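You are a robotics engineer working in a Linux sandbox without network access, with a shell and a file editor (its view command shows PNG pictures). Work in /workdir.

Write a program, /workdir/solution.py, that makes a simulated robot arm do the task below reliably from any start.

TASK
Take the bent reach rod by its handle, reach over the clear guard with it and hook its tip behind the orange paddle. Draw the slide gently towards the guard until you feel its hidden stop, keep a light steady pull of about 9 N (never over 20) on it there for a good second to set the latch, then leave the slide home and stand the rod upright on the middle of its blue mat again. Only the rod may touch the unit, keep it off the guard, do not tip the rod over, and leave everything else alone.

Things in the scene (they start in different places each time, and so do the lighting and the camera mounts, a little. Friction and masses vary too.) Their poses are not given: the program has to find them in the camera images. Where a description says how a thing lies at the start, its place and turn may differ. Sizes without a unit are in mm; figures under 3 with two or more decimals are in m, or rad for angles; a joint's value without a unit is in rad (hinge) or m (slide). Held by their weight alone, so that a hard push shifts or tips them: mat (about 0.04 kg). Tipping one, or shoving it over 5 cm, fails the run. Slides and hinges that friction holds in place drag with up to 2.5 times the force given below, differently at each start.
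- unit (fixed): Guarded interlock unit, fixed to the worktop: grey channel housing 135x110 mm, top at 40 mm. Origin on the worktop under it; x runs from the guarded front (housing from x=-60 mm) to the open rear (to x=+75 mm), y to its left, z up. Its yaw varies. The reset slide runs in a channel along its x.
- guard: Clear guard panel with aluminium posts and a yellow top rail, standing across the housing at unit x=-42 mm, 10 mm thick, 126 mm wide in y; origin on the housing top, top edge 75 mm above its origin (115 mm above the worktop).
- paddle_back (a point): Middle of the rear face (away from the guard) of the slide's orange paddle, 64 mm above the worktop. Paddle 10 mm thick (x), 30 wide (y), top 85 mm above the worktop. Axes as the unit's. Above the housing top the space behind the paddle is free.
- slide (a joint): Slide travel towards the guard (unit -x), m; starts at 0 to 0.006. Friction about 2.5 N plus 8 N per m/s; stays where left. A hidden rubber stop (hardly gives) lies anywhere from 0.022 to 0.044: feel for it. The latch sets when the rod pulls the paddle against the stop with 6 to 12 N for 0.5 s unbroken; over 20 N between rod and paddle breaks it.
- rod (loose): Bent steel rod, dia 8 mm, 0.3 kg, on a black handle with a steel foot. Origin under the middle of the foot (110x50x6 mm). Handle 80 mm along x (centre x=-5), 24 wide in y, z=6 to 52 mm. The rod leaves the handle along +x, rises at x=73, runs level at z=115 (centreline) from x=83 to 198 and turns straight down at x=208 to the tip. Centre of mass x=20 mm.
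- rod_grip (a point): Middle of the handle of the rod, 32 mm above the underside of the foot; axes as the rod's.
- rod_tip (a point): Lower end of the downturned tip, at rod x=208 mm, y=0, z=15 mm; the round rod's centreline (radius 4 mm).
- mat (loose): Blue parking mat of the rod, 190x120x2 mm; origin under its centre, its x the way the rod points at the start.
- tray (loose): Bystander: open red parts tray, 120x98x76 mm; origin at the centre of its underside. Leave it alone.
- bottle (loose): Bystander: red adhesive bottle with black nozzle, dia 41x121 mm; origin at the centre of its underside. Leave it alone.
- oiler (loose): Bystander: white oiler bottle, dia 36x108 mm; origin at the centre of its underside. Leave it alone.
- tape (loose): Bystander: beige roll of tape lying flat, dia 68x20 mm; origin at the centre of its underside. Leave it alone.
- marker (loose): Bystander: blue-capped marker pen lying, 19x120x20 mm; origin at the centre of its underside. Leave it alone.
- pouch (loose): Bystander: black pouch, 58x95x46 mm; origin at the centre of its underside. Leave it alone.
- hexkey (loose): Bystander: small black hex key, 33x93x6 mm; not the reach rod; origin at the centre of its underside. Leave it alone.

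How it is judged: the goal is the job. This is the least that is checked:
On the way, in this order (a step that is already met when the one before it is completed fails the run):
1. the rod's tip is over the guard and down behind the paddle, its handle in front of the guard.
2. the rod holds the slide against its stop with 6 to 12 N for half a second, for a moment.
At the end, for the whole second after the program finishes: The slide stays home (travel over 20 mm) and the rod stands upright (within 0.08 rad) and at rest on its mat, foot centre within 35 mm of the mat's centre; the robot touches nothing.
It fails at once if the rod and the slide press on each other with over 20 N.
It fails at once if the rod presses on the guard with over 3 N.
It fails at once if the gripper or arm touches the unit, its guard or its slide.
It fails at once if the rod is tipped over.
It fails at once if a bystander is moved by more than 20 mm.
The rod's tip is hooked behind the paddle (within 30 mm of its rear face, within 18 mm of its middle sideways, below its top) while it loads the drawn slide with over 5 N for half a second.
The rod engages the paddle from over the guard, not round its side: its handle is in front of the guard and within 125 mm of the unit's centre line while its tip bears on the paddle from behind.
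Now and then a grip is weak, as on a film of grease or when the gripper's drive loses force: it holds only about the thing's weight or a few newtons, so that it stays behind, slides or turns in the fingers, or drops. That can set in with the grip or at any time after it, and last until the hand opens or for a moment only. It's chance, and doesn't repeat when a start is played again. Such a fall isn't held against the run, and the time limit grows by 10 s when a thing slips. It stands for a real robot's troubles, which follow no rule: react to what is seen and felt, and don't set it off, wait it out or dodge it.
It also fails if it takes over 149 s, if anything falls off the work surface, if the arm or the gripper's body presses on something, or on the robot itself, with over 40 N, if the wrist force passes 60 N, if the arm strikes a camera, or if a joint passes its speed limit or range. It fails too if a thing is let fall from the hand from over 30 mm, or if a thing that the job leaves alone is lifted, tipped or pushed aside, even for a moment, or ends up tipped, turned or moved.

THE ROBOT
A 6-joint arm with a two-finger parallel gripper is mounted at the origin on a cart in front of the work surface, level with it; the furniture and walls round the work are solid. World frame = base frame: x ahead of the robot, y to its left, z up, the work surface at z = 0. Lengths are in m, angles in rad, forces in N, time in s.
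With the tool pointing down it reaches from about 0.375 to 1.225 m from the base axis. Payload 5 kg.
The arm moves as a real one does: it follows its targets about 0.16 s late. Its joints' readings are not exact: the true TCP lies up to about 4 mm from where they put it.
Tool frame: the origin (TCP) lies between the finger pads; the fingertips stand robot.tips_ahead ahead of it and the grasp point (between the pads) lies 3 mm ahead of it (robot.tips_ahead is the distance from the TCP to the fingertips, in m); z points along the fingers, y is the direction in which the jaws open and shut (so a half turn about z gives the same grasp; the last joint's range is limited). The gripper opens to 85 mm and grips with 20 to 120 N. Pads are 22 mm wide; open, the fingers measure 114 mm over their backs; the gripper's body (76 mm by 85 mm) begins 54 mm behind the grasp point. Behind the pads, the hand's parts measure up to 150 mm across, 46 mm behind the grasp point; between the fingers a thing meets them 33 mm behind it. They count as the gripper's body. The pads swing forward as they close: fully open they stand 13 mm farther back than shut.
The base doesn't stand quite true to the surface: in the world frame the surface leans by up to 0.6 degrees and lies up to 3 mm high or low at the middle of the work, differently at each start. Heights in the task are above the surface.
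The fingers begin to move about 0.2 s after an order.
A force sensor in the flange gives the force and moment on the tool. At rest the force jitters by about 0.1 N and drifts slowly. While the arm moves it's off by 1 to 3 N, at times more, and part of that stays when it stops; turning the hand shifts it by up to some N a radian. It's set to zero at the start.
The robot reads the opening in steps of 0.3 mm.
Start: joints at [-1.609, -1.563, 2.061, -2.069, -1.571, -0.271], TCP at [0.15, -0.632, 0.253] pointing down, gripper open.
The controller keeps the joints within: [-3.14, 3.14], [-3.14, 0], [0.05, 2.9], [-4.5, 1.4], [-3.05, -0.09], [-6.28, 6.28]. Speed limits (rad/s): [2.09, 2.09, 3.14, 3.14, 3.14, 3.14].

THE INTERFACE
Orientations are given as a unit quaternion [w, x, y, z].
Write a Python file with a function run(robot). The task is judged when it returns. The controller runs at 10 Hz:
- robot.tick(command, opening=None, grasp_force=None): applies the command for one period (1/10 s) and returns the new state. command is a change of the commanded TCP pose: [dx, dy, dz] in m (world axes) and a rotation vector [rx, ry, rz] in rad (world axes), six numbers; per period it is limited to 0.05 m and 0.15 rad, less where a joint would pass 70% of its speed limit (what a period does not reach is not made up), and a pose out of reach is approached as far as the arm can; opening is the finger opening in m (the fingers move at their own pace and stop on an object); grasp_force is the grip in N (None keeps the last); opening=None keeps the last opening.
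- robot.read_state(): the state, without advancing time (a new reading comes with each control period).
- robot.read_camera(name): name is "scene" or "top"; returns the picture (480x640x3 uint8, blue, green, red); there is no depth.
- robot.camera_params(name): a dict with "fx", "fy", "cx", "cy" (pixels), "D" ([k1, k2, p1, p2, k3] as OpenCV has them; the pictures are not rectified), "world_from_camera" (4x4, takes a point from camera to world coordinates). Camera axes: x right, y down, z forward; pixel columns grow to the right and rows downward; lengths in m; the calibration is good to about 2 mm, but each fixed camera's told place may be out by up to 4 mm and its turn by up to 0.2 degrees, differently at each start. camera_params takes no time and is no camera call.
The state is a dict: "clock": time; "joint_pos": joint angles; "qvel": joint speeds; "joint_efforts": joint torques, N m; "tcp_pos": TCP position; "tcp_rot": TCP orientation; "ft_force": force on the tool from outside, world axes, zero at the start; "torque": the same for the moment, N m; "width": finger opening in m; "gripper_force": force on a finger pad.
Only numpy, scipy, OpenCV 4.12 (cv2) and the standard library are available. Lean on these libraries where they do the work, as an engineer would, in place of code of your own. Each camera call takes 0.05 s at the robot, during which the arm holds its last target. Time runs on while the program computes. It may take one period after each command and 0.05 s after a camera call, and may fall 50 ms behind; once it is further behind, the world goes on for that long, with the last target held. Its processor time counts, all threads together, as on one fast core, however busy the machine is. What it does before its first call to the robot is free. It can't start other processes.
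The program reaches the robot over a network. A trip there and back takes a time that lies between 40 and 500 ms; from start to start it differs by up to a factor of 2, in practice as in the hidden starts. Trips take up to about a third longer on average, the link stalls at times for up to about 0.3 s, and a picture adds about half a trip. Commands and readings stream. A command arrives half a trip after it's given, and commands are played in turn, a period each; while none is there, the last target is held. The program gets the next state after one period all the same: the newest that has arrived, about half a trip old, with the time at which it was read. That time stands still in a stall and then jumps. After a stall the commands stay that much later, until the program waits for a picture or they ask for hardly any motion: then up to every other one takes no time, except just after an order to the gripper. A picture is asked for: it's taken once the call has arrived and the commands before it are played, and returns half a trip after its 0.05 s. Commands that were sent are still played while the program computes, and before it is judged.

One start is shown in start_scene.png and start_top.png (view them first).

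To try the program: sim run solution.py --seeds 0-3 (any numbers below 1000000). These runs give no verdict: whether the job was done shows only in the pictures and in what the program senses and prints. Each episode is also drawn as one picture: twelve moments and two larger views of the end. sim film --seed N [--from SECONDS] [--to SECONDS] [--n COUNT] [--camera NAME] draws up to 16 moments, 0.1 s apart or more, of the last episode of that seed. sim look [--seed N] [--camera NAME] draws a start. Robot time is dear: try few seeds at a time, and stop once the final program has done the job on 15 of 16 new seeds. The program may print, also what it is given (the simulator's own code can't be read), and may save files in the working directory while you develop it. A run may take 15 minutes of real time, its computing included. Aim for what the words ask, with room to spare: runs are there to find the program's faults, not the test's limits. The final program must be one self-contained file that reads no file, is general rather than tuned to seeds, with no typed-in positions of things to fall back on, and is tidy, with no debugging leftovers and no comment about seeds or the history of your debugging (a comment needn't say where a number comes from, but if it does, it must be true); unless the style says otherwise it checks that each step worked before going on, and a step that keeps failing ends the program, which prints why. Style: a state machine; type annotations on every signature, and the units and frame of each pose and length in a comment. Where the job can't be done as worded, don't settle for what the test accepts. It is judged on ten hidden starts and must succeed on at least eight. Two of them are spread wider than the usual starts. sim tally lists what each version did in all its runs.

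View /workdir/start_scene.png

View /workdir/start_top.png

```bash
cd /workdir; ls -la; sim --help; sim run --help; sim look --help; sim film --help; nproc; python3 -V
```

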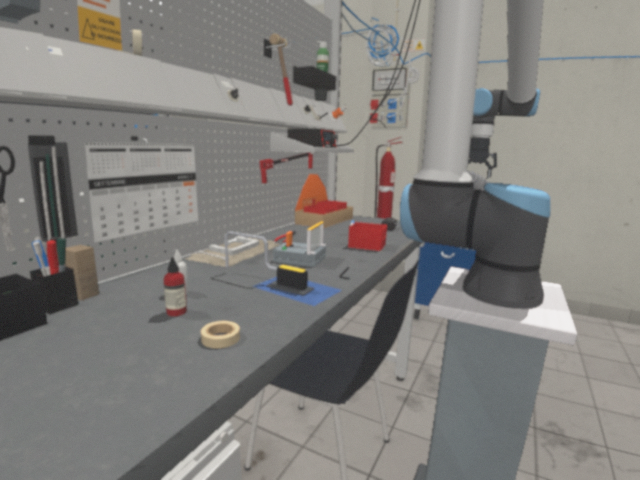

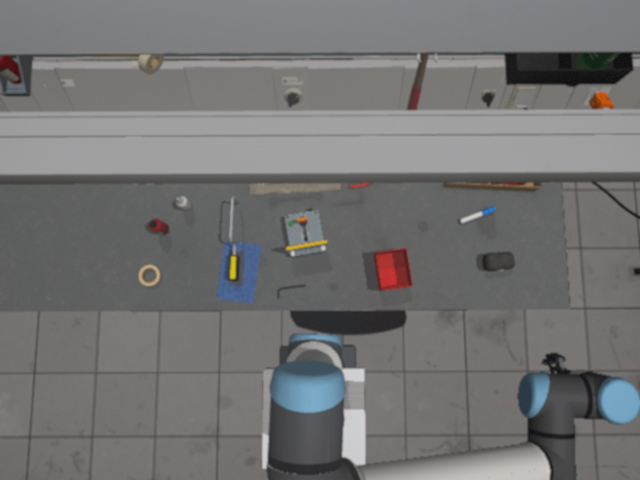

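```text
total 776
drwxr-xr-x  3 agent agent   4096 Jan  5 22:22 .
drwxr-xr-x 23 root  root    4096 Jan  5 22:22 ..
drwxr-xr-x  2 agent agent   4096 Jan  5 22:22 pics
-rw-r--r--  1 agent agent 435269 Jan  1  1970 start_scene.png
-rw-r--r--  1 agent agent 342520 Jan  1  1970 start_top.png
usage: sim [-h] {run,look,film,tally} ...

positional arguments:
  {run,look,film,tally}

options:
  -h, --help            show this help message and exit
usage: sim run [-h] [--seeds SEEDS] [--film] program

positional arguments:
  program

options:
  -h, --help     show this help message and exit
  --seeds SEEDS
  --film
usage: sim look [-h] [--seed SEED] [--camera CAMERA]

options:
  -h, --help       show this help message and exit
  --seed SEED
  --camera CAMERA
usage: sim film [-h] [--seed SEED] [--from START] [--to STOP] [--n N]
                [--camera CAMERA]

options:
  -h, --help       show this help message and exit
  --seed SEED
  --from START
  --to STOP
  --n N
  --camera CAMERA
4
Python 3.13.15
```

```bash
cd /workdir; cat > cap.py <<'E'
import numpy as np, cv2, pickle, time, os
def run(robot):
    d={'state':robot.read_state(),'tips':robot.tips_ahead}
    for c in ('scene','top'):
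        d[c+'_p']=robot.camera_params(c)
        d[c]=[robot.read_camera(c) for _ in range(3)]
    print({k:v for k,v in d.items() if k not in('scene','top')}, robot.read_state()['clock'])
    os.makedirs('caps',exist_ok=True)
    pickle.dump(d,open('caps/%d.pkl'%len(os.listdir('caps')),'wb'))
E
time sim run cap.py --seeds 0; ls -R . ; sim look --seed 1; sim tally
python3 -c "
import cv2,numpy as np
a=cv2.imread('start_scene.png')[200:320,200:360];b=cv2.imread('start_top.png')[185:305,195:355]
cv2.imwrite('z.png',np.vstack([cv2.resize(x,None,fx=6,fy=6,interpolation=cv2.INTER_CUBIC) for x in (a,b)]))"
```

View /workdir/z.png

```text
seed 0: ran (4.68 s)
  peaks (forces smoothed over 0.04 s; joint_speed as a share of its limit): {'wrist_N': 0.03, 'joint_speed': 0.0}
  printed:
    {'state': {'clock': 0.0, 'joint_pos': array([-1.60900588, -1.56330305,  2.06121113, -2.06879789, -1.57079977,
           -0.27101532]), 'qvel': array([ 2.98630086e-04, -5.40359906e-05, -9.07594701e-04,  8.01251360e-05,
           -9.58326596e-04,  1.71939912e-06]), 'joint_efforts': array([-1.55705563e-01, -4.20173047e+01, -4.15092837e+01, -4.12940230e+00,
            1.28237653e-03,  2.24325071e-03]), 'tcp_pos': array([ 0.14994765, -0.63247928,  0.25334089]), 'tcp_rot': array([ 3.87661025e-05,  7.84445186e-01, -6.20198152e-01,  2.61784735e-05]), 'ft_force': array([0., 0., 0.]), 'torque': array([-3.41022949e-05, -4.79830184e-04,  2.90254268e-04]), 'gripper_force': 0.0, 'width': 0.085475}, 'tips': 0.022, 'scene_p': {'fx': 363.7830508773789, 'fy': 363.7830508773789, 'cx': 318.60364362269365, 'cy': 240.05775241176516, 'D': array([-0.07214733,  0.        ,  0.        ,  0.        ,  0.        ]), 'world_from_camera': array([[-0.88716621, -0.0864837 ,  0.45327329,  0.00396603],
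           [-0.46064536,  0.22396345, -0.85886333,  0.93592163],
           [-0.02723897, -0.97075277, -0.23853112,  0.33619769],
           [ 0.        ,  0.        ,  0.        ,  1.        ]])}, 'top_p': {'fx': 497.20093097297627, 'fy': 497.20093097297627, 'cx': 324.84087435581614, 'cy': 244.07044843155325, 'D': array([-0.00048371,  0.        ,  0.        ,  0.        ,  0.        ]), 'world_from_camera': array([[ 0.0040569 , -0.99046125,  0.1377318 ,  0.33919138],
           [-0.99997965, -0.00334018,  0.00543452, -0.01530156],
           [-0.00492264, -0.13775104, -0.99045465,  1.58101052],
           [ 0.        ,  0.        ,  0.        ,  1.        ]])}} 3.1917
1 run
.:
cap.py
caps
pics
start_scene.png
start_top.png

./caps:
0.pkl

./pics:
picture: /workdir/pics/look_1.png
version 1, cap.py: 1 runs, on seeds 0; peak wrist force 0 N, highest fall 0 mm, largest shift of a thing to be left alone 0 mm
The program as it stands hasn't run.

real	0m7.494s
user	0m0.019s
sys	0m0.004s
```

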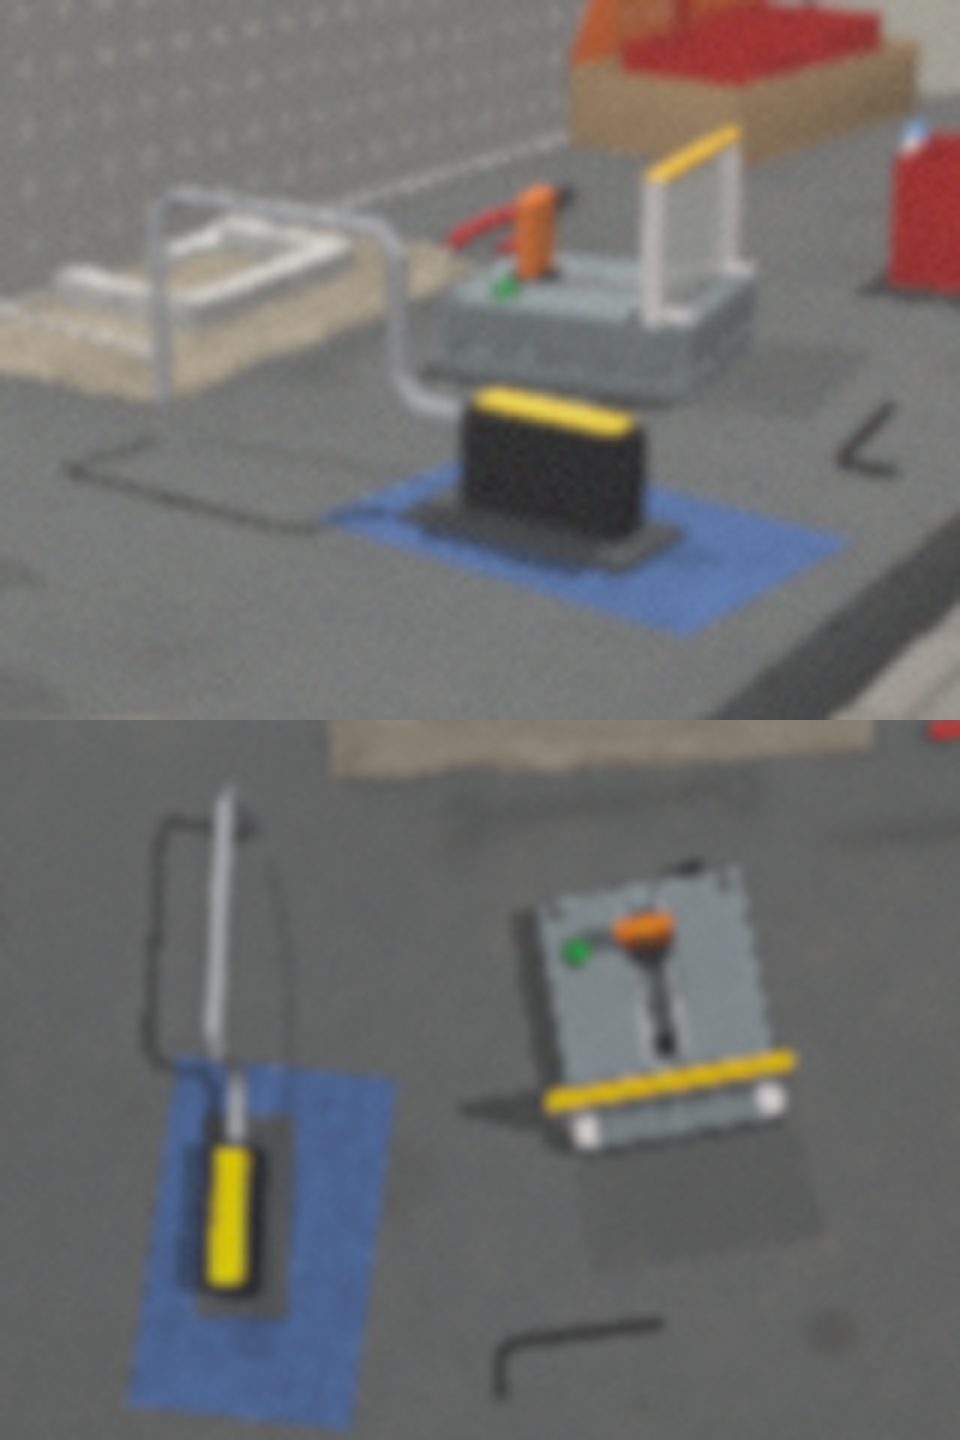

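```bash
cd /workdir; ls pics; python3 -c "
import cv2;print(cv2.imread('pics/look_1.png').shape)"; sim look --seed 2 --camera top;  ls pics
```

View /workdir/pics/look_1.png

```text
look_1.png
(480, 640, 3)
picture: /workdir/pics/look_2.png
look_1.png
look_2.png
```

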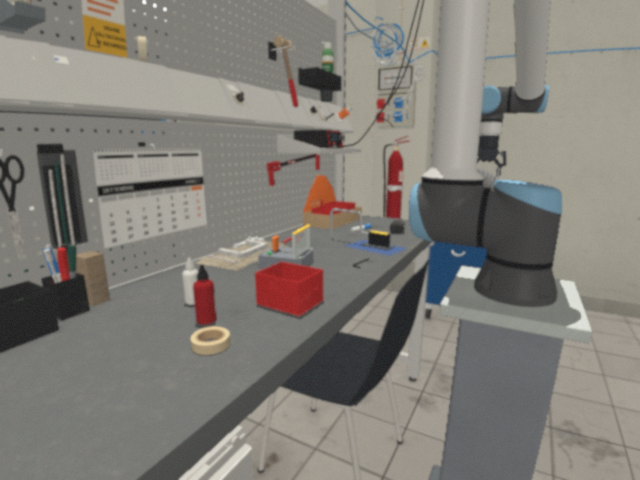

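```bash
cd /workdir; mkdir -p looks; for s in $(seq 0 23); do for c in top scene; do sim look --seed $s --camera $c >/dev/null; mv pics/look_$s.png looks/${c}_$s.png; done; done
python3 -c "
import cv2,numpy as np
T=[cv2.imread(f'looks/top_{s}.png')[160:330,120:540] for s in range(24)]
cv2.imwrite('z.png',np.vstack([np.hstack(T[i:i+4]) for i in range(0,24,4)]))
T=[cv2.resize(cv2.imread(f'looks/scene_{s}.png')[180:360,140:440],None,fx=1.4,fy=1.4) for s in range(24)]
cv2.imwrite('z2.png',np.vstack([np.hstack(T[i:i+4]) for i in range(0,24,4)]))"
```

View /workdir/z.png

View /workdir/z2.png

```text
mv: cannot stat 'pics/look_0.png': No such file or directory
mv: cannot stat 'pics/look_0.png': No such file or directory
mv: cannot stat 'pics/look_1.png': No such file or directory
mv: cannot stat 'pics/look_2.png': No such file or directory
mv: cannot stat 'pics/look_3.png': No such file or directory
mv: cannot stat 'pics/look_4.png': No such file or directory
mv: cannot stat 'pics/look_5.png': No such file or directory
mv: cannot stat 'pics/look_6.png': No such file or directory
mv: cannot stat 'pics/look_7.png': No such file or directory
mv: cannot stat 'pics/look_8.png': No such file or directory
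mv: cannot stat 'pics/look_9.png': No such file or directory
mv: cannot stat 'pics/look_10.png': No such file or directory
mv: cannot stat 'pics/look_11.png': No such file or directory
mv: cannot stat 'pics/look_12.png': No such file or directory
mv: cannot stat 'pics/look_13.png': No such file or directory
mv: cannot stat 'pics/look_14.png': No such file or directory
mv: cannot stat 'pics/look_15.png': No such file or directory
mv: cannot stat 'pics/look_16.png': No such file or directory
mv: cannot stat 'pics/look_17.png': No such file or directory
mv: cannot stat 'pics/look_18.png': No such file or directory
mv: cannot stat 'pics/look_19.png': No such file or directory
mv: cannot stat 'pics/look_20.png': No such file or directory
mv: cannot stat 'pics/look_21.png': No such file or directory
mv: cannot stat 'pics/look_22.png': No such file or directory
mv: cannot stat 'pics/look_23.png': No such file or directory
[ WARN:0@0.008] global loadsave.cpp:275 findDecoder imread_('looks/top_0.png'): can't open/read file: check file path/integrity
Traceback (most recent call last):
  File "<string>", line 3, in <module>
    T=[cv2.imread(f'looks/top_{s}.png')[160:330,120:540] for s in range(24)]
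       ~~~~~~~~~~~~~~~~~~~~~~~~~~~~~~~~^^^^^^^^^^^^^^^^^
TypeError: 'NoneType' object is not subscriptable
```

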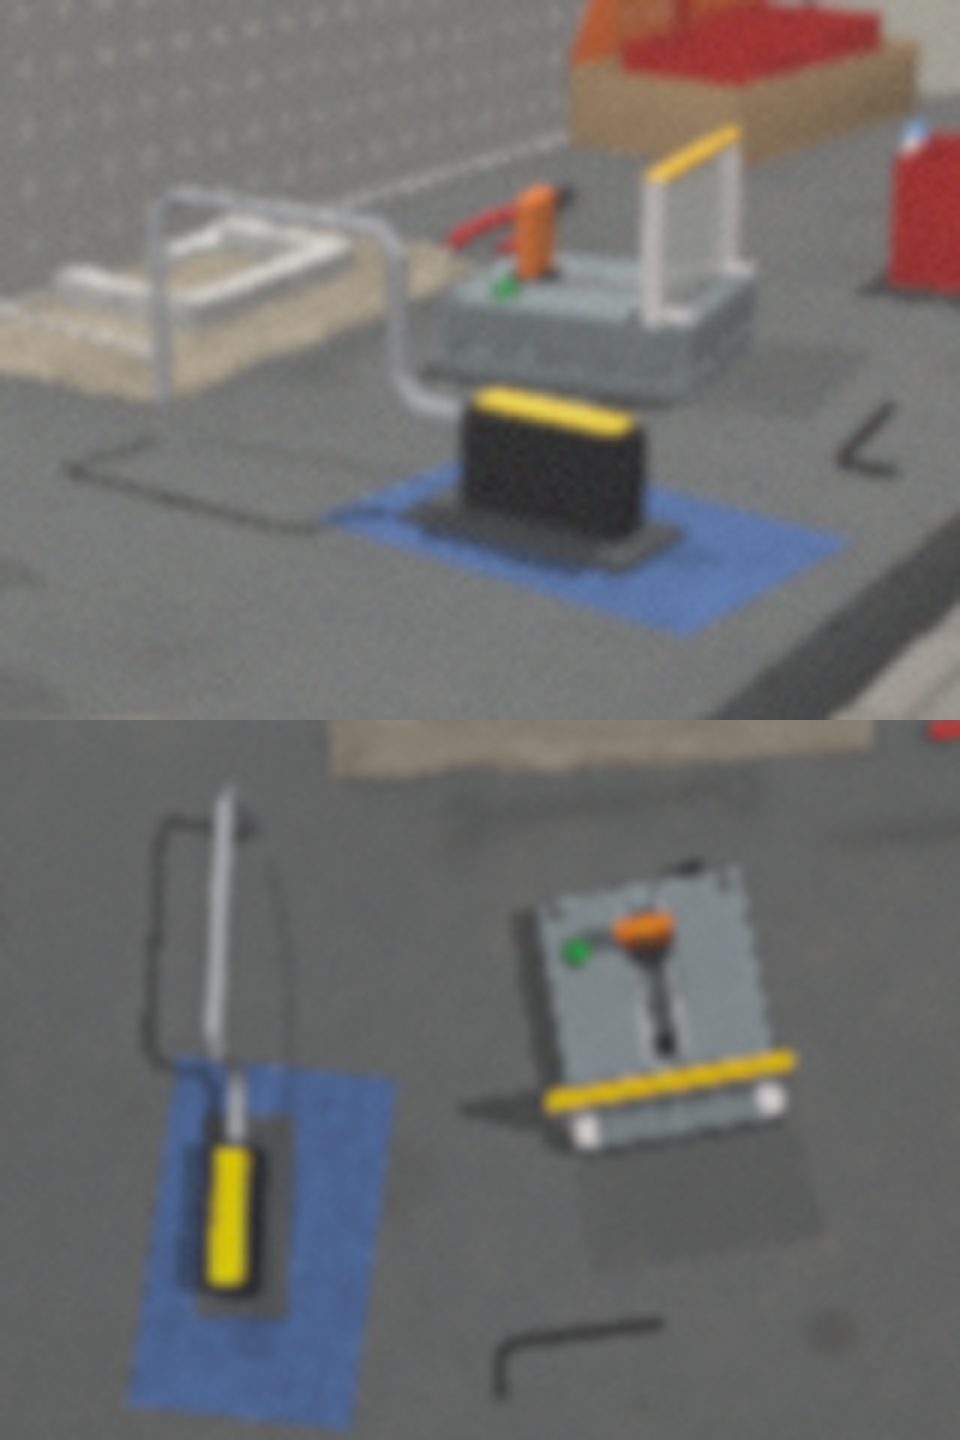

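```text
The path /workdir/z2.png does not exist. Please provide a valid path.
```

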